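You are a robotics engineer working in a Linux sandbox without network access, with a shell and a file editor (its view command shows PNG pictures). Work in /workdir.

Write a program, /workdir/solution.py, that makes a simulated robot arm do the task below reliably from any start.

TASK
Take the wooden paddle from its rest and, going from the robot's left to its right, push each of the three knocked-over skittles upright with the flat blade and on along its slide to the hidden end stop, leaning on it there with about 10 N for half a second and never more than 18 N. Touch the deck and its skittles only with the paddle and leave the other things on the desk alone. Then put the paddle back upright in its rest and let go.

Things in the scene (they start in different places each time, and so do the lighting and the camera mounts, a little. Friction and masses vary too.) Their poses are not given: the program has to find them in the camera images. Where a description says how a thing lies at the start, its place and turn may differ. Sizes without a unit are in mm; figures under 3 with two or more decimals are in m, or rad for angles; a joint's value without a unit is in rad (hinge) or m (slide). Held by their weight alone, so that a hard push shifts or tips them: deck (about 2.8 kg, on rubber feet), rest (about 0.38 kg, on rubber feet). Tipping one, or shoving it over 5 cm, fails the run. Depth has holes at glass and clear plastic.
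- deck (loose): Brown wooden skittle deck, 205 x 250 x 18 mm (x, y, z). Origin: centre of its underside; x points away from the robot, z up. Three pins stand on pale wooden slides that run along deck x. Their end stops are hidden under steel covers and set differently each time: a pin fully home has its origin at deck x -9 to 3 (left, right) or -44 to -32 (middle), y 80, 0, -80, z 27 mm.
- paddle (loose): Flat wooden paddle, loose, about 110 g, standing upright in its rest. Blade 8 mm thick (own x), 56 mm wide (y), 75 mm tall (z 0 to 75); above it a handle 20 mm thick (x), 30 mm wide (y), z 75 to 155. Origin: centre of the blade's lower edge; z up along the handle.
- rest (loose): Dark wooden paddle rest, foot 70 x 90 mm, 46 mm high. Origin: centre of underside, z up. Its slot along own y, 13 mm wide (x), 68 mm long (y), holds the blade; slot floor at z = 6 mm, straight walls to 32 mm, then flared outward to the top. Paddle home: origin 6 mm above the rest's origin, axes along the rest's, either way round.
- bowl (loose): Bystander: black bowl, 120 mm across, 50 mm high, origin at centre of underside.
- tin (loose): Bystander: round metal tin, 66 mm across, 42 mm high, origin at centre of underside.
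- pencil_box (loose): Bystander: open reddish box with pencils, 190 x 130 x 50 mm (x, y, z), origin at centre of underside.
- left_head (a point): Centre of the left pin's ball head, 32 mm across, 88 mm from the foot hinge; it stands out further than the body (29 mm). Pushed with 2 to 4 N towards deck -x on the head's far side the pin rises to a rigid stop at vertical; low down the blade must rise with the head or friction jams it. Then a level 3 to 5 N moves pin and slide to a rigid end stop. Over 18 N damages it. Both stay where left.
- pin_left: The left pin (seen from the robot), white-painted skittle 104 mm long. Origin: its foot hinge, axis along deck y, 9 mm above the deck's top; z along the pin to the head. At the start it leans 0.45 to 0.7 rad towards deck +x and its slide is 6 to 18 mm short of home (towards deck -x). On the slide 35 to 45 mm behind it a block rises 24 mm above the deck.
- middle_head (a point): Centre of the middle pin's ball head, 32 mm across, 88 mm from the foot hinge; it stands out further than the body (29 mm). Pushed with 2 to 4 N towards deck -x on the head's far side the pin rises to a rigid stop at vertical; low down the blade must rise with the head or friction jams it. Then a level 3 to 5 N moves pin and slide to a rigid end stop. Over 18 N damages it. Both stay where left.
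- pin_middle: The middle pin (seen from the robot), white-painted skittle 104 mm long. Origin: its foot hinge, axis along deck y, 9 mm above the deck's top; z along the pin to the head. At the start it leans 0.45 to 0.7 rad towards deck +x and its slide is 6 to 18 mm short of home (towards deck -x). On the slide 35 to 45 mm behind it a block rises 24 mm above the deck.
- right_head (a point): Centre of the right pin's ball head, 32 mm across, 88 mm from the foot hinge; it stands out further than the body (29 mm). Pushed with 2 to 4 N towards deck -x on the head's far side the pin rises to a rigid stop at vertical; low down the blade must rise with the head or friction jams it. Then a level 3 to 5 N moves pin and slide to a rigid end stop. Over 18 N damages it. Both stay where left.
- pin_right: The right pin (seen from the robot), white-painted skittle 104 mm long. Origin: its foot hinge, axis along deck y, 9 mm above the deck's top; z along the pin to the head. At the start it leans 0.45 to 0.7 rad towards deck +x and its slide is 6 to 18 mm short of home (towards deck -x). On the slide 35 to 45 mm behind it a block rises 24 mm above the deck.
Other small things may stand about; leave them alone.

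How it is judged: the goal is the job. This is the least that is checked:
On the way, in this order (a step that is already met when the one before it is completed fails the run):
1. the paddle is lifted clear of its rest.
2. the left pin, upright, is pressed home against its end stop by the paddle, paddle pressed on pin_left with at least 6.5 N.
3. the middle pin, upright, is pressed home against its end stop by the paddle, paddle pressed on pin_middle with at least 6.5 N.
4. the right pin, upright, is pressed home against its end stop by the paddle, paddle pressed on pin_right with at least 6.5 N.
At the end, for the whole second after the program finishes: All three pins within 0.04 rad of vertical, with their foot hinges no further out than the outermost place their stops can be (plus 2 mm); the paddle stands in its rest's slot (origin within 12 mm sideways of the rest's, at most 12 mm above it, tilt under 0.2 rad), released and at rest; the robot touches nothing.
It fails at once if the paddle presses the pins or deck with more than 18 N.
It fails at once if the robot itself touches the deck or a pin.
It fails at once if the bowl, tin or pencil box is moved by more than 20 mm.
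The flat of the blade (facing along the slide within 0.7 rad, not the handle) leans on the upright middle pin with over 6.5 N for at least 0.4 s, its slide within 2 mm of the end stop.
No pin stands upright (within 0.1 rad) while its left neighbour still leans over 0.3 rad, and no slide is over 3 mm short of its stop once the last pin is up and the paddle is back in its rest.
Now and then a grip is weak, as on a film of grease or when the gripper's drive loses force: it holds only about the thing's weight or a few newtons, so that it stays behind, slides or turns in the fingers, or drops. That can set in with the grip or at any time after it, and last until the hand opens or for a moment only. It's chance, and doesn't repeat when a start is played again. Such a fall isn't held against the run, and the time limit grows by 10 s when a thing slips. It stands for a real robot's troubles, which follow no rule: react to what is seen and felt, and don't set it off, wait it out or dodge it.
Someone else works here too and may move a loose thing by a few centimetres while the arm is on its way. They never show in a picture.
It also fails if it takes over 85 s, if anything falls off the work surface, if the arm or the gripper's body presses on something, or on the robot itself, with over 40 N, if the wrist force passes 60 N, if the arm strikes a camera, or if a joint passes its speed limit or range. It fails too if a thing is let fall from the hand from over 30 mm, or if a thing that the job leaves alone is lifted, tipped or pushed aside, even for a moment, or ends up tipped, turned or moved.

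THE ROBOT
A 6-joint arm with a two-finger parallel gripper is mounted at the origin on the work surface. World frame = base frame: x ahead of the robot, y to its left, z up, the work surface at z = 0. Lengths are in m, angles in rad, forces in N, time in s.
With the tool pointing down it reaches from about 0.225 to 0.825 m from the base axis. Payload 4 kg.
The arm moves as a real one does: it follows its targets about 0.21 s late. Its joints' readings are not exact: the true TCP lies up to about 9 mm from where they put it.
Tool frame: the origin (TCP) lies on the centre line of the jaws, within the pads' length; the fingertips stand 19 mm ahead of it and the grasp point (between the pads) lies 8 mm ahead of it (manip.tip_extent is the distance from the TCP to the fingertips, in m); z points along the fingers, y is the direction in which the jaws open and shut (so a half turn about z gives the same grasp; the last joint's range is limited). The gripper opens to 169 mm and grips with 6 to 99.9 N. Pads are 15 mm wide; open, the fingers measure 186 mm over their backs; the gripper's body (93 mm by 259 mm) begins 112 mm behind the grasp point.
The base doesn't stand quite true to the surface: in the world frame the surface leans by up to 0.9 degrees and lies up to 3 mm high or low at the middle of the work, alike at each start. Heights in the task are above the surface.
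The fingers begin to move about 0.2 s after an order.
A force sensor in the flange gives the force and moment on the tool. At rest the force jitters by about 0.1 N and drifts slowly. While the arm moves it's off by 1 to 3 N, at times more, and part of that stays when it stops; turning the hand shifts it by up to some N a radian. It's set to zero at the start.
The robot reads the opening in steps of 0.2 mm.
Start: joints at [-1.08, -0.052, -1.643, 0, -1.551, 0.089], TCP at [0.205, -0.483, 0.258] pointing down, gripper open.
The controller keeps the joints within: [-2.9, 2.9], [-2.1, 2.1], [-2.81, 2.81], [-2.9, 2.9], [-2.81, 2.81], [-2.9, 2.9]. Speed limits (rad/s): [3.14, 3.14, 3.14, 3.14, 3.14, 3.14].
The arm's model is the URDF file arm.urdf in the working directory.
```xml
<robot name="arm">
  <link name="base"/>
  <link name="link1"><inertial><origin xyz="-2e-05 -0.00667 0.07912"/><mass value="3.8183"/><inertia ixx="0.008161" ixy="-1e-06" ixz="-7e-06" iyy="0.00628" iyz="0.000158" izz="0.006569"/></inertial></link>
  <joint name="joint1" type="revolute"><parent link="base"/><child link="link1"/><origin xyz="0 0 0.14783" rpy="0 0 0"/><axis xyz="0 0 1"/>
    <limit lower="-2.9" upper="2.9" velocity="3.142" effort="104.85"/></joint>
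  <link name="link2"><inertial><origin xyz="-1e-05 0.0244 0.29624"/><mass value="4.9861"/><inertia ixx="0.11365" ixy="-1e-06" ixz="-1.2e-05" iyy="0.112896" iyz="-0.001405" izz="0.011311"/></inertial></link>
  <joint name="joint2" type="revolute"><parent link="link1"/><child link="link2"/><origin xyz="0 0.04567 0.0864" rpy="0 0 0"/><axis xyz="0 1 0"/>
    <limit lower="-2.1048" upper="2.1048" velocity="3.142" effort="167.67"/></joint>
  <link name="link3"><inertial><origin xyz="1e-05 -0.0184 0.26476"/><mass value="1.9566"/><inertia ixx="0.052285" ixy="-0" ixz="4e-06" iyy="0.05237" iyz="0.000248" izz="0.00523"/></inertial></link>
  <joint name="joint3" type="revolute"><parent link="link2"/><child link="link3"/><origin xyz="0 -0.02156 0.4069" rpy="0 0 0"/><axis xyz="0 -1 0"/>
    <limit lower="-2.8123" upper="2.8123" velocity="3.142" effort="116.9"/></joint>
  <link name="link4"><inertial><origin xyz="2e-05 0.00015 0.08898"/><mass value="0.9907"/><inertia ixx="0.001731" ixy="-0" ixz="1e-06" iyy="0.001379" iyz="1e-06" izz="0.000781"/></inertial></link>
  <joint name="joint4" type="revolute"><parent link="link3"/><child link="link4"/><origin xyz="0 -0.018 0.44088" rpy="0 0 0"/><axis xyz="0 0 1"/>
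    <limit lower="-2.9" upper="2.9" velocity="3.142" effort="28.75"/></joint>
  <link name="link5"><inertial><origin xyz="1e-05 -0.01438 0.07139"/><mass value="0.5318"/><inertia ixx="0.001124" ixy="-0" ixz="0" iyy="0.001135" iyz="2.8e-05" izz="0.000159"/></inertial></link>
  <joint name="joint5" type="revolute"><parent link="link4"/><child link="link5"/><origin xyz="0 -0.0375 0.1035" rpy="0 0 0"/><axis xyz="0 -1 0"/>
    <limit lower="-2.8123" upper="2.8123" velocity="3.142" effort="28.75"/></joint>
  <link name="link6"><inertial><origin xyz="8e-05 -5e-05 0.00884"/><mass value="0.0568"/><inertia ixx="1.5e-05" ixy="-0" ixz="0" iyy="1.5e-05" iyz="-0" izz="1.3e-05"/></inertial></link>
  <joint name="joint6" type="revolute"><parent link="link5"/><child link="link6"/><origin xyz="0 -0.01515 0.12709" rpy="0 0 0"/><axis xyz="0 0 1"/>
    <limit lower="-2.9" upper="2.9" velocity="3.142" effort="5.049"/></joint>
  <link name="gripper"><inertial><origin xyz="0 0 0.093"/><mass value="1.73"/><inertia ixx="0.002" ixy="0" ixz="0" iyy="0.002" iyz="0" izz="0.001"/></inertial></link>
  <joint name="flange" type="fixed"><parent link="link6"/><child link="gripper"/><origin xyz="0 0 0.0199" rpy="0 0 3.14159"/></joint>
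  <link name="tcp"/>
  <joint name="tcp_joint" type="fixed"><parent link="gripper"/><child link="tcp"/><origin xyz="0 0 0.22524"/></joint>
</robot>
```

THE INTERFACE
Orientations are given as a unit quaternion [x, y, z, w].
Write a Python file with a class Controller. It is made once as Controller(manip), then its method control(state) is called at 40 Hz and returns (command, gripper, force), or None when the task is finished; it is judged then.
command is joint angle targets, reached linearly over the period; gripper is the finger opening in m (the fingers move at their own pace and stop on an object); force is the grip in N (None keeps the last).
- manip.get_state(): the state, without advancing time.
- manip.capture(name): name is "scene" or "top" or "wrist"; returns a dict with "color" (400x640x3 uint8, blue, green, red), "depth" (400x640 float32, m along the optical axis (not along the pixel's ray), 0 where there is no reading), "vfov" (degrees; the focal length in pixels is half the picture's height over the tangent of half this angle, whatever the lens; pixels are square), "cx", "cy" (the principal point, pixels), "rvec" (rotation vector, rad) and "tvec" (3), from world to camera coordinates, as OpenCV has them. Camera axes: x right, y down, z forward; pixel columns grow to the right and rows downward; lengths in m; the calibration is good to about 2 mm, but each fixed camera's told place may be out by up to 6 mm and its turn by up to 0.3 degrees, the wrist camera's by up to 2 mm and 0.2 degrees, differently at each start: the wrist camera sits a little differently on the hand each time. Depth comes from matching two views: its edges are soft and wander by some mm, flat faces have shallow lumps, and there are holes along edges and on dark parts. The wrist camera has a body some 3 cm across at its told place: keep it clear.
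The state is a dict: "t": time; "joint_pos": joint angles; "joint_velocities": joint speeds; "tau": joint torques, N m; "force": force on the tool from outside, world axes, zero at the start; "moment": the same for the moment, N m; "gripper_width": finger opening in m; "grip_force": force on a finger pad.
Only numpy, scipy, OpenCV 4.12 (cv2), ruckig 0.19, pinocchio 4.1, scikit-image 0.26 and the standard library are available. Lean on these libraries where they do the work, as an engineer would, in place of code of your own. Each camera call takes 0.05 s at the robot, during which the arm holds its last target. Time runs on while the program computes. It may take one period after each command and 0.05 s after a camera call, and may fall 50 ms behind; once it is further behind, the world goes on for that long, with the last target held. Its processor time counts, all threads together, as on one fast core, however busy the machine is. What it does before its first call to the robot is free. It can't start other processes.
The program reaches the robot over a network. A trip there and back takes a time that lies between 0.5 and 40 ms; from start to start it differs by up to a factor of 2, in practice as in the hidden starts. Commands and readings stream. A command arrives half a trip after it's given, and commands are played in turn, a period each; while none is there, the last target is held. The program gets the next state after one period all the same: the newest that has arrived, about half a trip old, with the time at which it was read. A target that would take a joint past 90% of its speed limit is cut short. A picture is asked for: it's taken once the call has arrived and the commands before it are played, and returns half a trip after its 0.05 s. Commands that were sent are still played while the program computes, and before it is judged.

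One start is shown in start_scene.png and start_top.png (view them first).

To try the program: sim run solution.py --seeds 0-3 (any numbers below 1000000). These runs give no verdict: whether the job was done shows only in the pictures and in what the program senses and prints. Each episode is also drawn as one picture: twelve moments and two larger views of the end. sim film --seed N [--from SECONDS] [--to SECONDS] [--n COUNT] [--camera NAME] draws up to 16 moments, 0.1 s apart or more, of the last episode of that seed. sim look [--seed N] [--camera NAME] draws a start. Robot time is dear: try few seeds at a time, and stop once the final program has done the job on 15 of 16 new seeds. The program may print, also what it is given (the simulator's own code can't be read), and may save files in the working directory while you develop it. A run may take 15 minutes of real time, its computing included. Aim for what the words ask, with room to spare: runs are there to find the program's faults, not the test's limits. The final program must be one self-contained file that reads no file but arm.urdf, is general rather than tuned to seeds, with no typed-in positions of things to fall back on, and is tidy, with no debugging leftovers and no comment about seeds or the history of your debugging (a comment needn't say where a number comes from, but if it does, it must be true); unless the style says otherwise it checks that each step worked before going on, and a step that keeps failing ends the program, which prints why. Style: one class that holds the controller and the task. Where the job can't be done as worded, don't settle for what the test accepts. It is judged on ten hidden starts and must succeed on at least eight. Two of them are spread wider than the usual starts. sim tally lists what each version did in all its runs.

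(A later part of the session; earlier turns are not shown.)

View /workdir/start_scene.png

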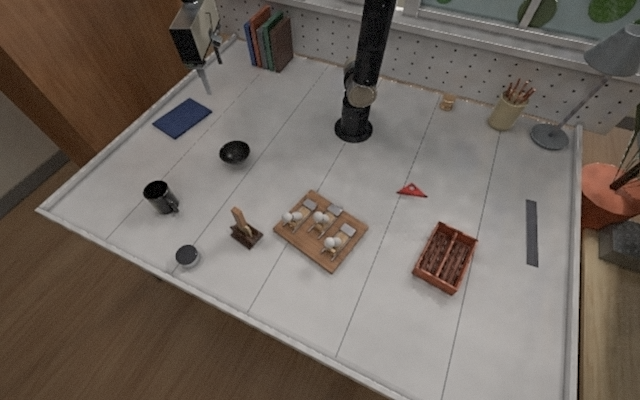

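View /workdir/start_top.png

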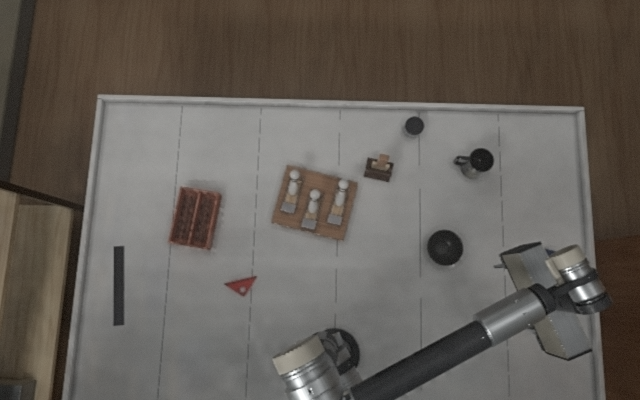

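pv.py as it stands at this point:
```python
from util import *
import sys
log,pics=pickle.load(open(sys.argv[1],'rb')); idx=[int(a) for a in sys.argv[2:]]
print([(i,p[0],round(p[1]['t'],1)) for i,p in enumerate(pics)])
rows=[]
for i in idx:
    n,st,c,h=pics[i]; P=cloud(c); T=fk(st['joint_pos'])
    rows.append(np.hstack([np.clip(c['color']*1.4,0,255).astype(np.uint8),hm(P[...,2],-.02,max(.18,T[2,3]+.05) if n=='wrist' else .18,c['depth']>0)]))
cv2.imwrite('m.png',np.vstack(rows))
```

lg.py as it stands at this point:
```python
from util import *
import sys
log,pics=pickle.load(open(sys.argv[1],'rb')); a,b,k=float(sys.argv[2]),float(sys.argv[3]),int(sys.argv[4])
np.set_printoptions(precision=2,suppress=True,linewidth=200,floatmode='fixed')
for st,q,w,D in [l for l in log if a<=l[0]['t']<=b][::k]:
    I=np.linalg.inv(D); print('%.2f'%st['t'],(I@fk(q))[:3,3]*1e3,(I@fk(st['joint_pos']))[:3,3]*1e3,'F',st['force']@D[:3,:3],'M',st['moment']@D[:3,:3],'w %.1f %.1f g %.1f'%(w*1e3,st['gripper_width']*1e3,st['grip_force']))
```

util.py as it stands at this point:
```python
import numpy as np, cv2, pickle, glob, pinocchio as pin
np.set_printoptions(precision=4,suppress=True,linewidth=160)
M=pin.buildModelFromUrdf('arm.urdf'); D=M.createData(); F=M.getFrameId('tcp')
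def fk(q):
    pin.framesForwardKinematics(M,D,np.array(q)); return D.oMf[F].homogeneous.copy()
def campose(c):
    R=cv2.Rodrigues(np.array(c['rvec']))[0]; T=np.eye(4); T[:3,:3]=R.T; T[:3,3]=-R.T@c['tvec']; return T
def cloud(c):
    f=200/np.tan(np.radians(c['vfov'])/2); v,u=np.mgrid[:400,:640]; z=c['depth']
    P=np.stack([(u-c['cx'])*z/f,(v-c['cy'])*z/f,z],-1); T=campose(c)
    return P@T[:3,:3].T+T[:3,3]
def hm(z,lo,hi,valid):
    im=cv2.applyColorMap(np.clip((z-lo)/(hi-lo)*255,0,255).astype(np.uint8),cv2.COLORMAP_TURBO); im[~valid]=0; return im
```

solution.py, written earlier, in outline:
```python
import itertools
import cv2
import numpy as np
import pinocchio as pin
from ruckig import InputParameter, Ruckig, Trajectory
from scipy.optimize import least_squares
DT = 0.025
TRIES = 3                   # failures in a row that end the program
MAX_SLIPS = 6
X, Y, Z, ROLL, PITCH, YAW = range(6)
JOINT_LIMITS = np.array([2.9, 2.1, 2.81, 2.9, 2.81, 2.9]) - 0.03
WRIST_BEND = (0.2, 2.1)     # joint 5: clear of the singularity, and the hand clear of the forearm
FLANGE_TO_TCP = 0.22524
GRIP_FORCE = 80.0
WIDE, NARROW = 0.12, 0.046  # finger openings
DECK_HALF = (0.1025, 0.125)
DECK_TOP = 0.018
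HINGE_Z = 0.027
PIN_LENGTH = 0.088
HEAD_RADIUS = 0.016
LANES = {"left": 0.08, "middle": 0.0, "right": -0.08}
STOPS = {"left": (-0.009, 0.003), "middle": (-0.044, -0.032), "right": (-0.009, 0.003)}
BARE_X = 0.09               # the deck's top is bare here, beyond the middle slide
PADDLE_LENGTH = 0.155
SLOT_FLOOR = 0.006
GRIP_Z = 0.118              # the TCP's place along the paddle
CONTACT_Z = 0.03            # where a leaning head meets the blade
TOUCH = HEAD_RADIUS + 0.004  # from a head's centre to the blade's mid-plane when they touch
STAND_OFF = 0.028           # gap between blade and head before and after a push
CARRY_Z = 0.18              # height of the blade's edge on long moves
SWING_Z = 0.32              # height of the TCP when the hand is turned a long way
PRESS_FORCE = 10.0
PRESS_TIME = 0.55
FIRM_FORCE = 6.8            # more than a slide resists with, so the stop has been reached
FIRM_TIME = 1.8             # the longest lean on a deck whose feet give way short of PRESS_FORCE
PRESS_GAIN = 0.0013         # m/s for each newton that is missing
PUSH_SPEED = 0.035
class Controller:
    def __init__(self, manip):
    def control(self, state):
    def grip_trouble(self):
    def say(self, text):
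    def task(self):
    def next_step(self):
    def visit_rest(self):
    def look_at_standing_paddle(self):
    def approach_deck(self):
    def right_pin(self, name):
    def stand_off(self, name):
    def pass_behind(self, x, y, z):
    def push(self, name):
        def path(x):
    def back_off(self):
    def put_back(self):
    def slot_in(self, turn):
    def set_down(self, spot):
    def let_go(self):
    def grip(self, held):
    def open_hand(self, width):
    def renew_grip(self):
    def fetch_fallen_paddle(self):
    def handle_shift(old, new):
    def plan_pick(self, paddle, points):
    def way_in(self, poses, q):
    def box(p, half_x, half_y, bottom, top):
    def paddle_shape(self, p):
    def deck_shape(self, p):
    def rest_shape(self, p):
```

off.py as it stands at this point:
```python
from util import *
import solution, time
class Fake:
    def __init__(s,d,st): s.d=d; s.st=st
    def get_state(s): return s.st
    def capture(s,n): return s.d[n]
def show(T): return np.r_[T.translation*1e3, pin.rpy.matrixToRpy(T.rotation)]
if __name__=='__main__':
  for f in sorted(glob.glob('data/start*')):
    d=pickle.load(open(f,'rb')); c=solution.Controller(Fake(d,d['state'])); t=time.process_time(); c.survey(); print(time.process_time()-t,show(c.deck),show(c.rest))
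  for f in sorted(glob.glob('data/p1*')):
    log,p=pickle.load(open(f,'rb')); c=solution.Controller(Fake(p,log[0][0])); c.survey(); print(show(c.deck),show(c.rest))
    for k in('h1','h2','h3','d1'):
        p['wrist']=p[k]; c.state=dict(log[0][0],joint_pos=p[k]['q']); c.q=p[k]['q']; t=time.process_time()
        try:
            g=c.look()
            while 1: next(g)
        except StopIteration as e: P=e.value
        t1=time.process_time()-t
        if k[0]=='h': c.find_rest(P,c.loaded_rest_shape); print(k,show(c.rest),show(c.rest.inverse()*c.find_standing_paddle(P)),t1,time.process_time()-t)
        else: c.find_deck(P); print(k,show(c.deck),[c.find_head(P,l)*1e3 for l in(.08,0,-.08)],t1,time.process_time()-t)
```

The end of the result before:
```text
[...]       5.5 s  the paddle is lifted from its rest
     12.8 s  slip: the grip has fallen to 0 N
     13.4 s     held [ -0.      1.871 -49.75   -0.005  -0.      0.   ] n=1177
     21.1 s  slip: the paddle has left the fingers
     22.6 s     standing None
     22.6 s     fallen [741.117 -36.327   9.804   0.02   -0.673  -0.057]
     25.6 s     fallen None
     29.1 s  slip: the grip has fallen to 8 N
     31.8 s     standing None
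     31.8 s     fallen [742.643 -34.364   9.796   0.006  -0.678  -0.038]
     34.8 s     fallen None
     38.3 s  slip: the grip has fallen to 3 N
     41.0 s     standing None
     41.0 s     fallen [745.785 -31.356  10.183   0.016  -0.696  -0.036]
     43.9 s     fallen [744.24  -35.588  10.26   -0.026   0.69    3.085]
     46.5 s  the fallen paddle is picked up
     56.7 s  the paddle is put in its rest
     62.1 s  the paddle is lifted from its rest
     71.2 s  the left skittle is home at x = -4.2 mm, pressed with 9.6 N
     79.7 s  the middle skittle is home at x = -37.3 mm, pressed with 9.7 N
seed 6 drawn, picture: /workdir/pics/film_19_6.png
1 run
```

```bash
cd /workdir; sim film --seed 6 --from 12.5 --to 57 --n 16; python pv.py data/r778722748.pkl 7 8 9 10 11; cp m.png m1.png; python pv.py data/r766444185.pkl 5; python lg.py data/r778722748.pkl 12.5 30 10
```

View /workdir/m1.png

View /workdir/m.png

```text
picture: /workdir/pics/part_0_6.png
[(0, 'scene', 0.0), (1, 'top', 0.0), (2, 'wrist', 2.0), (3, 'wrist', 3.5), (4, 'wrist', 5.5), (5, 'wrist', 8.0), (6, 'wrist', 9.9), (7, 'wrist', 13.4), (8, 'wrist', 15.9), (9, 'wrist', 22.6), (10, 'wrist', 25.6), (11, 'wrist', 31.8), (12, 'wrist', 34.8), (13, 'wrist', 41.0), (14, 'wrist', 43.9), (15, 'wrist', 51.1), (16, 'wrist', 52.5), (17, 'wrist', 58.5), (18, 'wrist', 60.0), (19, 'wrist', 62.1), (20, 'wrist', 64.5), (21, 'wrist', 66.3), (22, 'wrist', 71.2), (23, 'wrist', 72.8), (24, 'wrist', 79.7), (25, 'wrist', 81.6)]
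[(0, 'scene', 0.0), (1, 'top', 0.0), (2, 'wrist', 1.9), (3, 'wrist', 3.4), (4, 'wrist', 5.4), (5, 'wrist', 8.3), (6, 'wrist', 9.1), (7, 'wrist', 9.3)]
12.50 [ 29.12  77.80 209.72] [ 35.77  77.73 207.88] F [ 4.11 -0.94 -0.22] M [-0.01 -0.80 -0.01] w 0.0 19.6 g 80.0
12.75 [ 26.39  77.80 210.31] [ 29.20  77.71 209.68] F [ 3.31 -1.23 -0.37] M [-0.03 -0.26  0.01] w 0.0 20.5 g 0.0
13.00 [ 26.39  77.80 210.31] [ 25.61  77.54 210.14] F [ 1.24 -0.60  0.05] M [-0.02 -0.03 -0.02] w 0.0 26.0 g 0.0
13.25 [ 26.39  77.80 210.31] [ 25.40  77.53 210.22] F [ 1.65 -1.17 -0.64] M [-0.04 -0.06 -0.02] w 0.0 18.5 g 79.8
13.56 [ 26.66  79.66 210.26] [ 25.80  79.50 209.39] F [ 1.34 -1.46 -0.30] M [-0.07  0.20 -0.00] w 0.0 18.5 g 79.6
13.81 [ 32.06  79.52 222.64] [ 26.64  79.71 211.12] F [ 0.99 -1.57 -1.81] M [-0.06  0.02  0.02] w 0.0 18.5 g 79.7
14.06 [ 34.38  79.46 227.74] [ 32.09  80.11 223.39] F [ 1.55 -0.82 -1.10] M [-0.03 -0.04 -0.00] w 0.0 18.5 g 79.7
14.31 [ 52.78  79.46 227.74] [ 35.52  79.70 227.37] F [ 0.07 -0.23 -0.92] M [-0.03  0.08 -0.01] w 0.0 18.5 g 79.7
14.56 [ 88.30  79.46 227.74] [ 57.43  79.57 227.94] F [ 0.60 -1.15 -0.29] M [-0.03  0.04  0.01] w 0.0 18.5 g 79.7
14.81 [ 94.77  79.34 227.74] [ 87.86  79.53 227.36] F [ 2.56 -1.44 -1.16] M [-0.06 -0.12  0.01] w 0.0 18.5 g 79.7
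15.06 [ 93.62  59.45 227.74] [ 94.13  78.10 227.61] F [ 1.48 -0.80 -1.15] M [ 0.05 -0.03  0.02] w 0.0 18.5 g 79.7
15.31 [ 90.94  13.35 227.74] [ 94.08  54.18 227.61] F [ 1.97 -1.17 -1.28] M [ 0.04 -0.06 -0.01] w 0.0 18.5 g 79.7
15.56 [ 90.00  -2.75 227.74] [ 90.60  11.71 227.68] F [ 1.20 -0.99 -1.11] M [-0.08 -0.03 -0.01] w 0.0 18.5 g 79.7
15.81 [ 90.00  -2.76 227.74] [ 89.78  -2.23 227.83] F [ 1.83 -0.74 -1.79] M [-0.07 -0.06 -0.03] w 0.0 18.5 g 79.7
16.12 [ 90.62  -3.21 223.57] [ 90.66  -1.15 228.03] F [ 1.04 -1.37 -0.60] M [-0.07 -0.01  0.01] w 0.0 18.5 g 79.7
16.37 [ 90.03  -3.12 206.69] [ 90.61  -2.58 221.00] F [ 1.34 -1.18 -0.58] M [-0.04 -0.01 -0.00] w 0.0 18.5 g 79.7
16.62 [ 90.00  -3.12 205.79] [ 89.92  -3.16 208.63] F [ 1.84 -1.47 -2.21] M [-0.08 -0.05 -0.00] w 0.0 18.5 g 79.7
16.87 [ 90.00  -3.12 205.78] [ 90.06  -3.20 206.61] F [ 1.56 -1.97 -0.80] M [-0.08 -0.02  0.02] w 0.0 18.5 g 79.7
17.12 [ 90.00  -3.12 199.02] [ 90.12  -3.18 205.69] F [ 1.82 -1.33 -0.61] M [-0.07 -0.02  0.00] w 0.0 18.5 g 79.7
17.37 [ 90.00  -3.12 190.40] [ 90.06  -3.29 199.20] F [ 1.27 -0.87 -0.68] M [-0.05 -0.02 -0.02] w 0.0 18.5 g 79.7
17.62 [ 90.00  -3.12 188.13] [ 89.92  -3.33 190.89] F [ 0.83 -0.98 -2.26] M [-0.07 -0.03  0.01] w 0.0 18.5 g 79.7
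17.87 [ 90.00  -3.12 186.19] [ 90.03  -3.37 188.12] F [ 1.50 -1.24 -1.67] M [-0.07 -0.03  0.00] w 0.0 18.5 g 79.7
18.12 [ 90.00  -3.12 184.26] [ 90.02  -3.41 186.14] F [ 1.12 -1.27 -1.52] M [-0.07 -0.02  0.01] w 0.0 18.5 g 79.7
18.37 [ 90.00  -3.12 183.79] [ 90.12  -3.42 184.31] F [ 0.81 -1.00 -0.43] M [-0.05 -0.03 -0.00] w 46.0 18.5 g 79.8
18.62 [ 90.00  -3.12 183.79] [ 90.19  -3.22 184.02] F [ 1.17 -0.84  1.20] M [-0.04 -0.02  0.01] w 46.0 41.0 g 0.0
18.87 [ 90.00  -2.32 171.59] [ 90.15  -2.92 183.28] F [ 0.81 -1.37  0.49] M [-0.08 -0.02  0.01] w 46.0 46.1 g 0.0
19.12 [ 90.00  -1.05 152.10] [ 89.99  -1.77 169.83] F [ 1.95 -1.78  1.29] M [-0.05 -0.02  0.01] w 46.0 46.1 g 0.0
19.37 [ 90.00  -0.01 136.19] [ 89.97  -0.81 150.78] F [ 1.26 -1.51  0.36] M [-0.04 -0.02  0.00] w 46.0 46.1 g 0.0
19.62 [ 90.00   0.00 136.00] [ 90.43  -0.02 137.94] F [ 1.95 -1.42  0.65] M [-0.02 -0.06  0.01] w 46.0 46.1 g 0.1
19.87 [ 90.00   0.00 136.00] [ 91.02   0.02 136.72] F [ 3.13 -1.00  2.39] M [ 0.01 -0.30  0.02] w 0.0 46.1 g 0.9
20.12 [ 90.00   0.00 136.00] [ 89.91  -0.07 135.85] F [ 1.19 -0.67  0.56] M [-0.01 -0.02 -0.01] w 0.0 3.0 g 0.0
20.37 [ 90.00   0.00 136.00] [ 89.90  -0.07 135.85] F [ 1.38 -0.45  0.67] M [-0.00 -0.02 -0.02] w 0.0 0.5 g 0.0
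20.62 [ 90.00   0.00 136.00] [ 89.90  -0.08 135.86] F [ 1.23 -0.72  0.53] M [-0.01 -0.02 -0.01] w 0.0 0.5 g 0.0
20.87 [ 90.00   0.00 136.00] [ 89.88  -0.08 135.81] F [ 1.67 -0.76  0.79] M [-0.01 -0.02 -0.02] w 0.0 0.5 g 0.0
21.12 [ 90.00   0.00 136.19] [ 89.90  -0.07 135.83] F [ 1.37 -0.77  0.71] M [-0.01 -0.02 -0.01] w 120.0 0.5 g 0.0
21.37 [ 90.39   0.49 168.10] [ 88.84  -0.02 136.10] F [ 1.53 -0.69 -1.04] M [-0.01 -0.02 -0.02] w 120.0 9.1 g 0.0
21.62 [ 91.09   1.37 225.09] [ 89.62   0.58 171.87] F [ 1.25 -0.94 -0.71] M [-0.03 -0.06 -0.00] w 120.0 69.5 g 0.0
21.87 [ 91.16   2.18 233.70] [ 91.75   1.47 219.77] F [ 1.17 -1.23  2.30] M [-0.02 -0.03  0.00] w 120.0 118.6 g 0.0
22.12 [ 88.49  31.54 268.17] [ 90.60   3.88 235.38] F [ 0.86 -2.39 -1.69] M [-0.09 -0.03  0.01] w 120.0 119.9 g 0.0
22.37 [ 87.12  39.82 278.00] [ 88.88  32.58 267.76] F [0.49 2.54 1.17] M [0.38 0.01 0.02] w 120.0 119.9 g 0.0
22.62 [ 87.12  39.82 278.00] [ 87.12  39.97 277.13] F [ 0.93 -0.82 -0.89] M [-0.03 -0.06  0.01] w 46.0 119.9 g 0.0
22.99 [ 85.08  38.13 281.36] [ 87.03  39.99 278.71] F [ 0.76  0.03 -0.25] M [-0.02 -0.02  0.01] w 46.0 115.8 g 0.0
23.24 [ 76.27  31.76 292.42] [ 84.72  38.38 283.46] F [ 1.13 -1.01 -0.12] M [-0.01  0.02  0.02] w 46.0 57.2 g 0.0
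23.49 [ 58.76  21.62 305.52] [ 74.19  31.89 294.92] F [-0.61 -0.03  0.95] M [0.00 0.26 0.01] w 46.0 46.1 g 0.0
23.74 [ 37.23  11.79 313.01] [ 56.83  22.09 308.01] F [-1.08 -0.04 -0.28] M [ 0.01  0.52 -0.01] w 46.0 46.1 g 0.0
23.99 [ 19.35   5.24 314.38] [ 35.54  12.52 315.34] F [-2.59  0.46 -0.21] M [-0.04  0.90  0.02] w 46.0 46.1 g 0.0
24.24 [ 12.13   2.97 313.88] [ 18.60   6.34 316.51] F [-3.24 -1.40 -1.23] M [-0.07  1.11 -0.06] w 46.0 46.1 g 0.0
24.49 [ 11.83   2.82 308.72] [ 12.00   4.07 315.95] F [-3.31 -1.28 -1.36] M [-0.05  1.15 -0.09] w 46.0 46.1 g 0.0
24.74 [ 11.13   1.95 251.96] [ 12.20   3.03 303.19] F [-4.21 -0.47  0.38] M [ 0.00  1.08 -0.12] w 46.0 46.1 g 0.0
24.99 [ 10.30   0.90 183.87] [ 11.74   1.99 247.52] F [-2.73 -1.59 -0.61] M [-0.05  1.15 -0.10] w 46.0 46.1 g 0.0
25.24 [ 10.10   0.66 167.92] [  9.92   0.93 186.79] F [-3.77 -0.87 -3.12] M [-0.04  1.27 -0.11] w 46.0 46.1 g 0.0
25.49 [ 10.10   0.66 167.92] [ 10.21   0.71 170.53] F [-3.11 -1.38 -1.45] M [-0.03  1.17 -0.09] w 46.0 46.1 g 0.0
25.88 [ 10.10   0.66 167.92] [ 10.21   0.68 168.25] F [-3.03 -1.09 -1.49] M [-0.03  1.15 -0.09] w 46.0 46.1 g 0.0
26.12 [ 18.66   0.87 156.89] [ 10.68   0.73 167.26] F [-3.44 -1.11 -0.87] M [-0.02  1.14 -0.08] w 46.0 46.1 g 0.0
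26.38 [ 32.90   1.23 138.53] [ 18.48   0.69 152.40] F [-3.87 -1.03 -1.89] M [-0.06  1.18 -0.09] w 46.0 46.1 g 0.0
26.62 [ 36.03   1.31 134.50] [ 31.06   1.05 138.69] F [-3.21 -0.37 -1.07] M [-0.03  1.17 -0.11] w 46.0 46.1 g 0.0
26.88 [ 42.02   1.46 126.78] [ 36.67   1.34 133.78] F [-3.45 -0.60 -0.50] M [-0.02  1.16 -0.10] w 46.0 46.1 g 0.0
27.12 [ 48.01   1.61 119.07] [ 42.41   1.50 126.39] F [-3.09 -1.29 -1.44] M [-0.04  1.17 -0.11] w 46.0 46.1 g 0.0
27.38 [ 53.00   1.74 112.64] [ 48.37   1.62 118.66] F [-3.70 -1.42 -1.31] M [-0.05  1.17 -0.10] w 46.0 46.1 g 0.0
27.62 [ 53.01   1.74 112.62] [ 52.29   1.71 113.31] F [-3.20 -0.57 -0.90] M [-0.03  1.17 -0.09] w 46.0 46.1 g 0.0
27.88 [ 53.01   1.74 112.62] [ 53.00   1.75 112.81] F [-4.02 -1.16 -1.19] M [-0.02  1.19 -0.12] w 0.0 46.1 g 0.0
28.12 [ 53.01   1.74 112.62] [ 53.03   1.71 112.69] F [-3.67 -1.17 -1.31] M [ 0.00  1.13 -0.08] w 0.0 29.6 g 79.7
28.38 [ 53.01   1.74 112.62] [ 53.04   1.70 112.66] F [-3.72 -0.86 -1.44] M [-0.01  1.18 -0.09] w 0.0 29.9 g 7.7
28.62 [ 53.01   1.74 112.62] [ 53.02   1.70 112.64] F [-3.79 -0.77 -1.44] M [-0.00  1.19 -0.09] w 0.0 29.9 g 7.6
28.88 [ 53.01   1.74 112.62] [ 53.03   1.70 112.64] F [-3.84 -1.00 -1.66] M [-0.01  1.19 -0.09] w 0.0 29.9 g 7.6
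29.12 [ 53.01   1.74 112.82] [ 53.02   1.71 112.63] F [-3.65 -0.76 -1.49] M [-0.00  1.19 -0.09] w 120.0 29.9 g 7.6
29.38 [ 53.43   2.26 146.77] [ 53.27   1.62 114.46] F [-3.47 -0.72 -2.53] M [-0.04  1.24 -0.10] w 120.0 38.5 g 0.0
29.62 [ 54.29   3.34 216.88] [ 54.20   1.91 154.15] F [-2.78 -1.34 -3.35] M [-0.01  1.21 -0.10] w 120.0 99.2 g 0.0
29.88 [ 54.49   3.59 233.31] [ 56.51   2.82 215.18] F [-3.26 -0.61 -0.26] M [-0.01  1.07 -0.09] w 120.0 119.9 g 0.0
```

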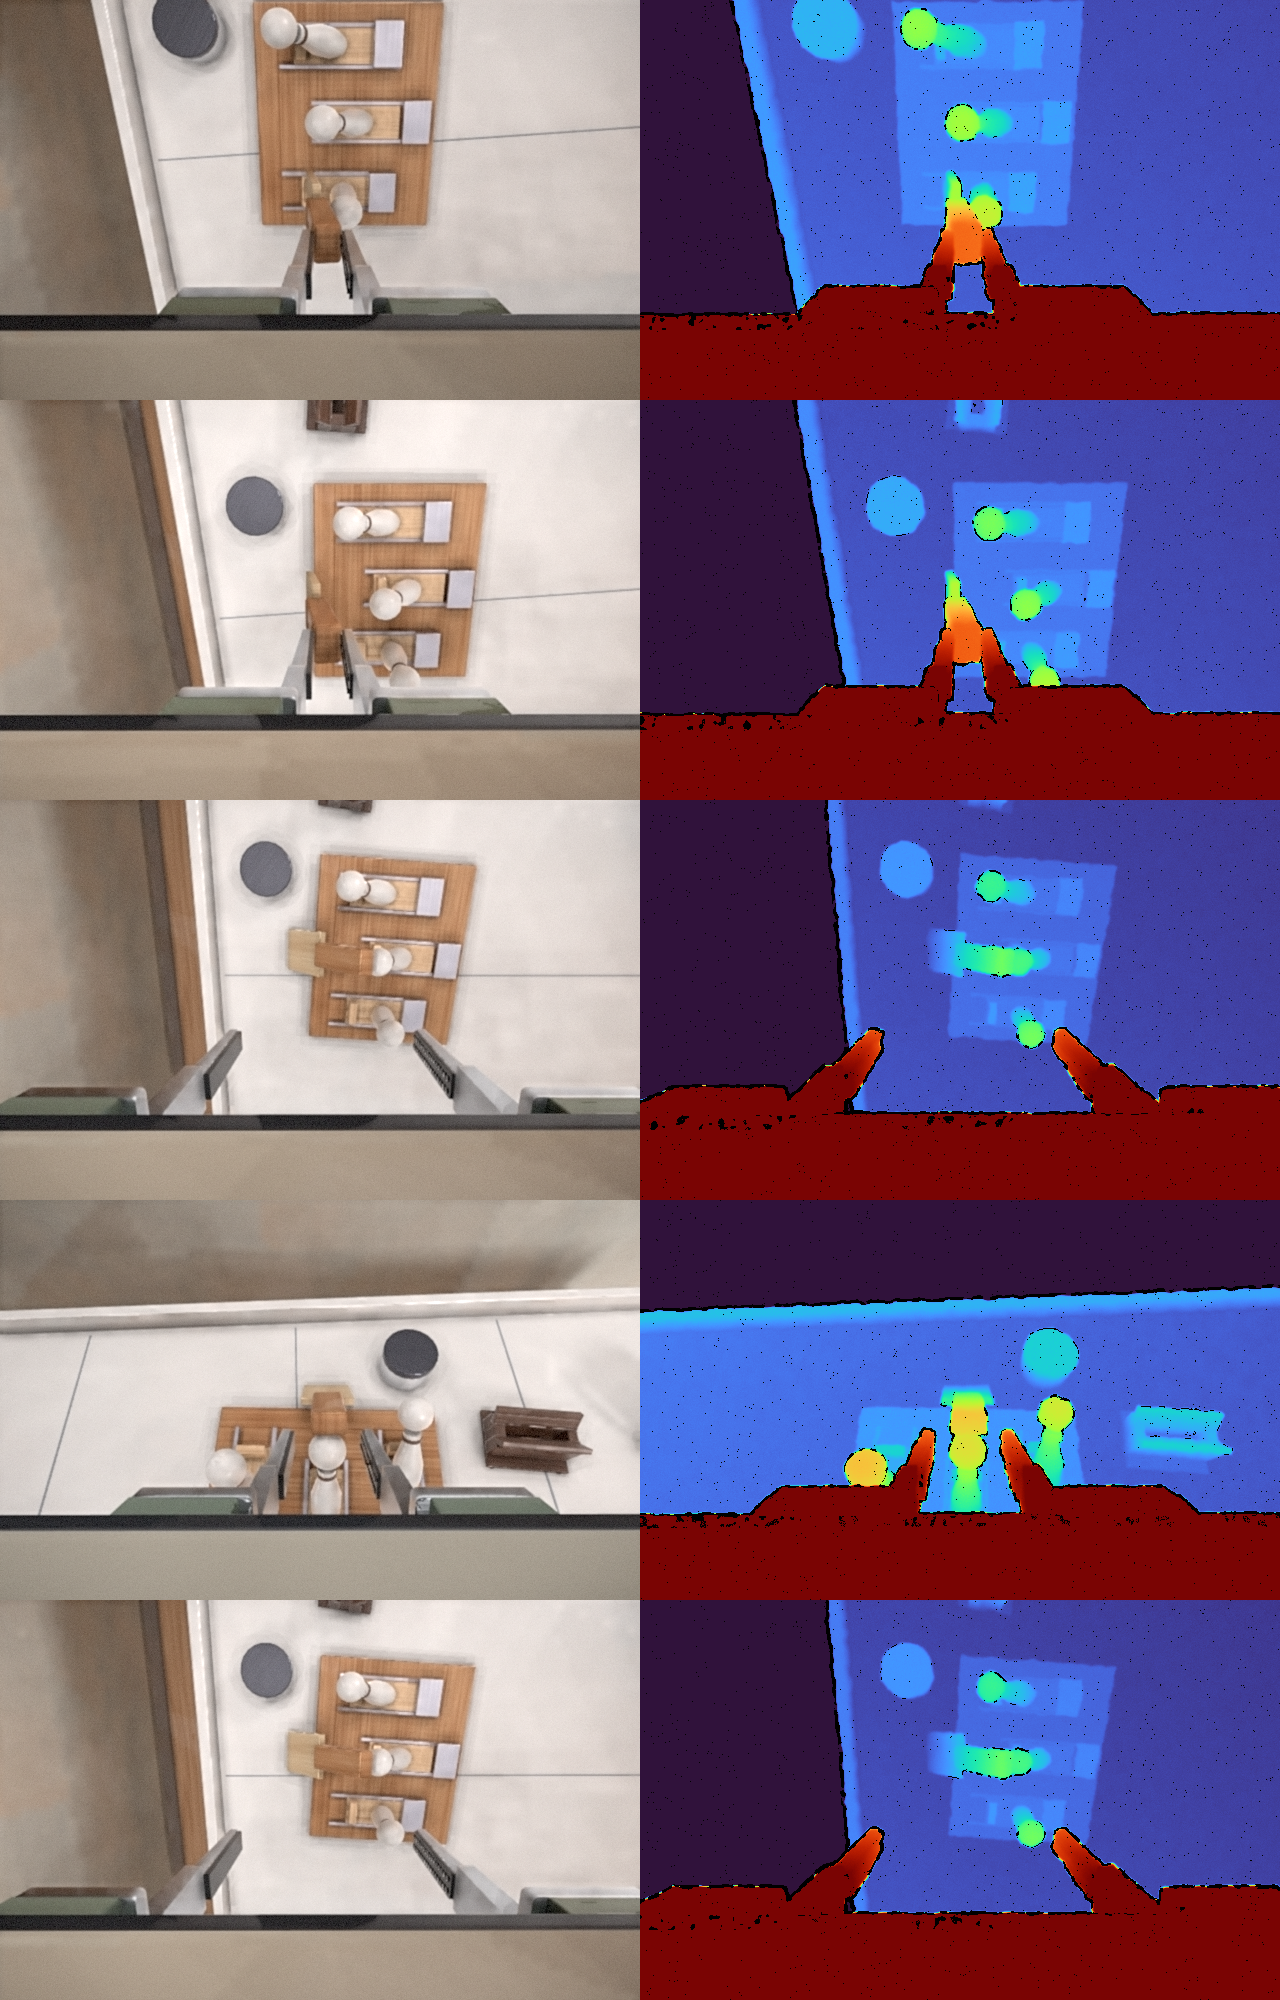

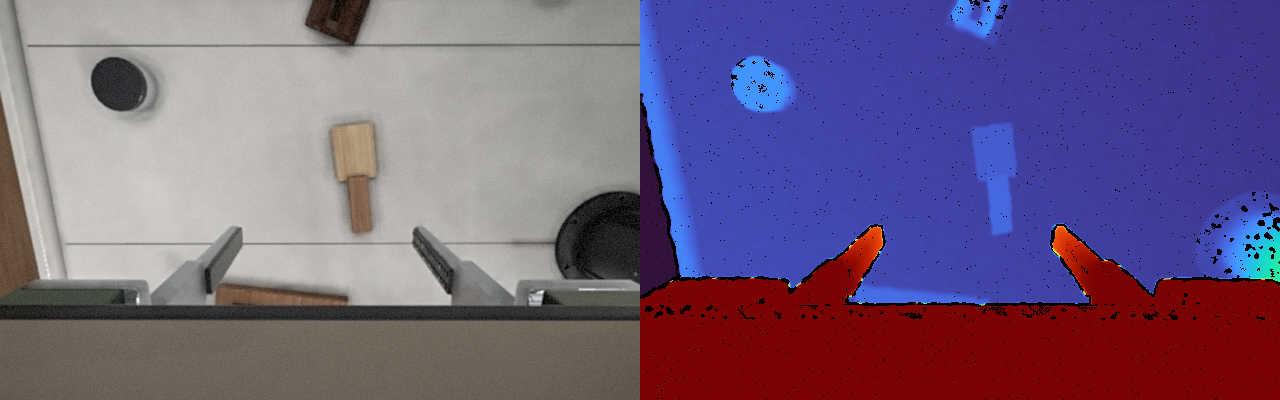

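```bash
cd /workdir; cat > reach.py <<'E'
from util import *
import solution as S
from off import Fake
log,pics=pickle.load(open('data/r766444185.pkl','rb'))
c=S.Controller(Fake({},log[0][0]))
for (x,y,yaw) in [(.41,-.335,-.36),(.41,-.335,.2),(.5,-.13,-.25),(.63,-.1,.1),(.655,-.264,-.19),(.38,-.2,-.4),(.7,-.3,.3)]:
  print(x,y,yaw)
  for slant in (30,35,45,55,65,75):
    out=[]
    for turn in (0,np.pi):
      g=c.pose(z=.125,yaw=0)*c.pose(roll=np.pi)*c.pose(pitch=-np.radians(slant))*c.pose(z=-.017)
      r=[]
      for h in (.19,.065,.006):
        try: q=c.nearest_joints(c.pose(x,y,h,yaw=yaw+turn)*g,c.q); r.append(str(np.round(q[2:],2)))
        except RuntimeError: r.append('--')
      out.append(' '.join(r))
    print('  ',slant,' | '.join(out))
E
python reach.py
```

```text
0.41 -0.335 -0.36
   30 [-1.05 -0.1  -2.17 -0.21] [-1.27 -0.09 -1.94 -0.18] [-1.34 -0.09 -1.84 -0.17] | [-1.94  0.2  -1.21  2.75] [-2.16  0.22 -0.99  2.69] [-2.25  0.24 -0.87  2.66]
   35 [-0.98 -0.12 -2.24 -0.21] [-1.2  -0.11 -2.02 -0.18] [-1.27 -0.1  -1.92 -0.17] | [-2.01  0.25 -1.14  2.69] [-2.23  0.29 -0.92  2.62] [-2.32  0.32 -0.8   2.57]
   45 [-0.86 -0.16 -2.39 -0.23] [-1.06 -0.13 -2.18 -0.19] [-1.12 -0.13 -2.08 -0.17] | [-2.15  0.41 -1.01  2.56] [-2.37  0.49 -0.8   2.42] [-2.45  0.56 -0.7   2.32]
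   55 [-0.75 -0.21 -2.53 -0.26] [-0.93 -0.17 -2.33 -0.2 ] [-0.98 -0.16 -2.24 -0.18] | [-2.29  0.62 -0.91  2.35] [-2.49  0.78 -0.74  2.12] [-2.56  0.92 -0.66  1.93]
   65 [-0.67 -0.28 -2.66 -0.32] [-0.82 -0.21 -2.47 -0.23] [-0.85 -0.19 -2.39 -0.2 ] | [-2.41  0.91 -0.87  2.09] [-2.6   1.15 -0.77  1.73] [-2.65  1.33 -0.75  1.46]
   75 [-0.63 -0.38 -2.76 -0.39] [-0.73 -0.27 -2.6  -0.27] [-0.74 -0.24 -2.54 -0.23] | [-2.54  1.24 -0.91  1.78] [-2.69  1.51 -0.9   1.33] [-2.71  1.68 -0.95  1.01]
0.41 -0.335 0.2
   30 [-1.23 -0.32 -2.02 -0.67] [-1.44 -0.29 -1.81 -0.6 ] [-1.51 -0.29 -1.71 -0.57] | [-1.76  0.48 -1.45  1.99] [-1.97  0.5  -1.24  1.87] [-2.05  0.53 -1.14  1.81]
   35 [-1.2  -0.36 -2.08 -0.67] [-1.39 -0.33 -1.87 -0.58] [-1.46 -0.32 -1.77 -0.55] | [-1.8   0.57 -1.43  1.91] [-2.    0.61 -1.24  1.77] [-2.08  0.63 -1.14  1.69]
   45 [-1.14 -0.46 -2.18 -0.67] [-1.31 -0.4  -1.99 -0.57] [-1.37 -0.39 -1.9  -0.53] | [-1.89  0.77 -1.42  1.74] [-2.07  0.81 -1.26  1.56] [-2.13  0.85 -1.17  1.46]
   55 [-1.09 -0.55 -2.27 -0.69] [-1.24 -0.48 -2.1  -0.56] [-1.28 -0.46 -2.02 -0.52] | [-1.97  0.96 -1.45  1.57] [-2.13  1.   -1.31  1.35] [-2.17  1.04 -1.24  1.23]
   65 [-1.07 -0.65 -2.36 -0.72] [-1.18 -0.56 -2.2  -0.57] [-1.2  -0.53 -2.13 -0.52] | [-2.04  1.14 -1.5   1.41] [-2.17  1.17 -1.39  1.15] [-2.2   1.2  -1.34  1.02]
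   75 [-1.06 -0.76 -2.43 -0.76] [-1.13 -0.64 -2.3  -0.59] [-1.13 -0.6  -2.24 -0.54] | [-2.11  1.3  -1.56  1.25] [-2.19  1.31 -1.49  0.97] [-2.2   1.32 -1.45  0.83]
0.5 -0.13 -0.25
   30 [-1.06  0.04 -2.18  0.08] [-1.28  0.03 -1.96  0.07] [-1.35  0.03 -1.85  0.06] | -- -- --
   35 [-0.99  0.04 -2.26  0.08] [-1.2   0.04 -2.04  0.07] [-1.27  0.04 -1.94  0.06] | -- -- --
   45 [-0.85  0.06 -2.42  0.08] [-1.06  0.05 -2.2   0.07] [-1.12  0.05 -2.1   0.06] | -- [-2.51 -0.19 -0.72 -2.87] [-2.61 -0.23 -0.59 -2.82]
   55 [-0.74  0.08 -2.57  0.1 ] [-0.92  0.06 -2.36  0.07] [-0.97  0.06 -2.27  0.07] | [-2.44 -0.25 -0.78 -2.83] [-2.69 -0.33 -0.57 -2.74] --
   65 [-0.64  0.11 -2.71  0.12] [-0.8   0.08 -2.51  0.08] [-0.83  0.07 -2.42  0.07] | [-2.63 -0.39 -0.62 -2.71] -- --
   75 -- [-0.7   0.1  -2.65  0.1 ] [-0.71  0.09 -2.58  0.09] | -- -- --
0.63 -0.1 0.1
   30 [-0.48 -0.1  -2.35 -0.19] [-0.81 -0.08 -2.08 -0.16] [-0.91 -0.08 -1.98 -0.15] | [-1.75  0.15 -1.12  2.85] [-1.96  0.17 -0.89  2.8 ] [-2.03  0.19 -0.78  2.77]
   35 [-0.28 -0.13 -2.49 -0.21] [-0.69 -0.1  -2.19 -0.17] [-0.79 -0.09 -2.08 -0.16] | [-1.83  0.19 -1.03  2.81] [-2.04  0.23 -0.8   2.75] [-2.11  0.26 -0.68  2.7 ]
   45 -- [-0.39 -0.14 -2.42 -0.2 ] [-0.52 -0.12 -2.31 -0.17] | [-2.    0.31 -0.84  2.7 ] [-2.18  0.41 -0.62  2.56] [-2.24  0.5  -0.51  2.45]
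   55 -- -- -- | [-2.14  0.51 -0.67  2.5 ] [-2.3   0.76 -0.49  2.2 ] [-2.34  1.   -0.42  1.93]
   65 -- -- -- | [-2.26  0.86 -0.56  2.15] [-2.4   1.34 -0.49  1.59] [-2.44  1.62 -0.52  1.24]
   75 -- -- -- | [-2.37  1.37 -0.57  1.64] [-2.49  1.84 -0.66  1.03] [-2.51  2.03 -0.76  0.76]
0.655 -0.264 -0.19
   30 -- [-0.27 -0.07 -2.29 -0.13] [-0.47 -0.06 -2.14 -0.12] | -- -- --
   35 -- -- [-0.12 -0.08 -2.35 -0.13] | -- -- [-1.97  0.18 -0.64  2.84]
   45 -- -- -- | [-1.88  0.22 -0.76  2.83] [-2.06  0.3  -0.53  2.73] [-2.11  0.38 -0.42  2.64]
   55 -- -- -- | [-2.04  0.38 -0.55  2.67] [-2.18  0.65 -0.35  2.37] [-2.21  0.95 -0.29  2.04]
   65 -- -- -- | [-2.16  0.76 -0.39  2.29] [-2.26  1.46 -0.34  1.52] [-2.3   1.82 -0.4   1.11]
   75 -- -- -- | [-2.25  1.5  -0.4   1.53] [-2.37  2.08 -0.56  0.85] [-2.39  2.27 -0.67  0.61]
0.38 -0.2 -0.4
   30 [-1.34  0.01 -2.13  0.02] [-1.55  0.01 -1.9   0.02] [-1.62  0.01 -1.8   0.02] | -- -- --
   35 [-1.29  0.01 -2.2   0.02] [-1.49  0.01 -1.97  0.02] [-1.55  0.01 -1.87  0.02] | -- -- --
   45 [-1.2   0.01 -2.32  0.02] [-1.38  0.01 -2.1   0.02] [-1.43  0.01 -2.01  0.02] | -- -- --
   55 [-1.13  0.02 -2.44  0.02] [-1.28  0.01 -2.23  0.02] [-1.32  0.01 -2.14  0.02] | -- -- --
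   65 [-1.08  0.02 -2.56  0.02] [-1.2   0.02 -2.36  0.02] [-1.22  0.02 -2.27  0.02] | -- -- --
   75 [-1.06  0.03 -2.66  0.03] [-1.13  0.02 -2.48  0.02] [-1.14  0.02 -2.4   0.02] | -- -- --
0.7 -0.3 0.3
   30 -- -- [-0.23 -0.3  -2.15 -0.63] | [-1.3   0.4  -1.3   2.26] [-1.5   0.43 -1.09  2.16] [-1.57  0.46 -1.    2.11]
   35 -- -- -- | [-1.38  0.49 -1.23  2.19] [-1.56  0.54 -1.04  2.07] [-1.62  0.57 -0.95  2.  ]
   45 -- -- -- | [-1.51  0.69 -1.13  2.01] [-1.67  0.78 -0.97  1.83] [-1.72  0.84 -0.9   1.74]
   55 -- -- -- | [-1.63  0.93 -1.07  1.8 ] [-1.76  1.05 -0.96  1.57] [-1.8   1.12 -0.91  1.45]
   65 -- -- -- | [-1.73  1.19 -1.07  1.56] [-1.83  1.31 -1.01  1.3 ] [-1.86  1.38 -0.99  1.17]
   75 -- -- -- | [-1.81  1.43 -1.12  1.33] [-1.88  1.54 -1.11  1.06] [-1.89  1.6  -1.12  0.94]
```

```bash
cd /workdir; python -c "
from util import *
for f in sorted(glob.glob('data/start*'))[:2]:
  d=pickle.load(open(f,'rb')); c=d['scene']; P=cloud(c)[c['depth']>0]
  for z in (.05,.15,.25,.35,.45):
    print(z,[round(float(np.percentile(Q[:,0],98)),2) if len(Q)>5 else None for y in(-.5,-.3,-.15,0,.15,.3,.5) for Q in [P[(abs(P[:,1]-y)<.07)&(abs(P[:,2]-z-.03)<.05)&(P[:,0]<-.09)]]])
  Q=cloud(d['top'])[d['top']['depth']>0]; Q=Q[abs(Q[:,2])<.03]; print(Q.min(0),Q.max(0))
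"; python reach.py >/dev/null; sed -i 's/q\[2:\]/q[1:]/; s/pitch=-np.radians(slant)/pitch=np.radians(slant)/; s/for slant in (30,35,45,55,65,75)/for slant in (35,45,55)/;s/(.19,.065,.006)/(.15,.006)/' reach.py; python reach.py
```

```text
0.05 [-0.2, -0.38, -0.2, -0.37, -0.39, -0.28, -0.24]
0.15 [-0.2, -0.38, -0.34, -0.37, -0.39, -0.38, -0.25]
0.25 [None, -0.36, -0.27, -0.36, -0.37, -0.37, -0.37]
0.35 [None, None, None, None, -0.46, -0.46, -0.44]
0.45 [None, None, None, None, None, None, None]
[-0.1891 -0.8915 -0.0297] [0.8791 1.2273 0.03  ]
0.05 [-0.19, -0.38, -0.36, -0.37, -0.38, -0.27, -0.23]
0.15 [-0.19, -0.38, -0.37, -0.37, -0.38, -0.38, -0.24]
0.25 [None, -0.35, -0.33, -0.35, -0.36, -0.36, -0.36]
0.35 [None, None, None, None, None, -0.45, -0.43]
0.45 [None, None, None, None, None, None, None]
[-0.1606 -0.8595 -0.03  ] [0.8659 0.8942 0.03  ]
0.41 -0.335 -0.36
   35 [-0.58 -2.09  0.26 -1.07 -0.47] [-0.53 -2.32  0.32 -0.8  -0.57] | -- --
   45 [-0.71 -2.23  0.42 -0.95 -0.62] [-0.64 -2.45  0.56 -0.7  -0.82] | -- --
   55 [-0.82 -2.36  0.66 -0.86 -0.85] [-0.71 -2.56  0.92 -0.66 -1.21] | -- --
0.41 -0.335 0.2
   35 [-0.3  -1.87  0.58 -1.37 -1.27] [-0.23 -2.08  0.63 -1.14 -1.45] | [ 0.37 -1.27 -0.35 -2.01  2.5 ] [ 0.43 -1.46 -0.32 -1.77  2.59]
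   45 [-0.32 -1.95  0.78 -1.37 -1.46] [-0.21 -2.13  0.85 -1.17 -1.68] | [ 0.49 -1.2  -0.44 -2.12  2.51] [ 0.56 -1.37 -0.39 -1.9   2.61]
   55 [-0.31 -2.03  0.97 -1.41 -1.64] [-0.14 -2.17  1.04 -1.24 -1.91] | [ 0.6  -1.15 -0.52 -2.22  2.5 ] [ 0.7  -1.28 -0.46 -2.02  2.62]
0.5 -0.13 -0.25
   35 [-0.67 -2.18 -0.1  -1.03  0.18] [-0.64 -2.43 -0.13 -0.75  0.22] | -- --
   45 [-0.85 -2.35 -0.17 -0.87  0.24] [-0.82 -2.61 -0.23 -0.59  0.32] | -- --
   55 [-1.03 -2.53 -0.27 -0.72  0.33] -- | -- --
0.63 -0.1 0.1
   35 [-0.3  -1.91  0.2  -0.95 -0.35] [-0.22 -2.11  0.26 -0.68 -0.44] | -- --
   45 [-0.42 -2.06  0.33 -0.77 -0.48] [-0.31 -2.24  0.5  -0.51 -0.69] | -- --
   55 [-0.51 -2.2   0.57 -0.61 -0.71] [-0.35 -2.34  1.   -0.42 -1.21] | -- --
0.655 -0.264 -0.19
   35 [-0.14 -1.78  0.14 -0.91 -0.24] [-0.06 -1.97  0.18 -0.64 -0.3 ] | -- --
   45 [-0.25 -1.95  0.23 -0.69 -0.33] [-0.14 -2.11  0.38 -0.42 -0.5 ] | -- --
   55 [-0.34 -2.09  0.44 -0.48 -0.53] [-0.18 -2.21  0.95 -0.29 -1.1 ] | -- --
0.38 -0.2 -0.4
   35 [-0.94 -2.29 -0.03 -1.18  0.05] [-1.   -2.58 -0.04 -0.95  0.06] | -- --
   45 [-1.16 -2.45 -0.05 -1.07  0.07] [-1.29 -2.76 -0.06 -0.89  0.09] | -- --
   55 [-1.41 -2.62 -0.09 -0.98  0.11] -- | -- --
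0.7 -0.3 0.3
   35 [ 0.16 -1.44  0.5  -1.17 -0.99] [ 0.23 -1.62  0.57 -0.95 -1.14] | -- --
   45 [ 0.1  -1.57  0.72 -1.08 -1.18] [ 0.2  -1.72  0.84 -0.9  -1.4 ] | -- --
   55 [ 0.07 -1.68  0.97 -1.03 -1.41] [ 0.22 -1.8   1.12 -0.91 -1.69] | -- --
```

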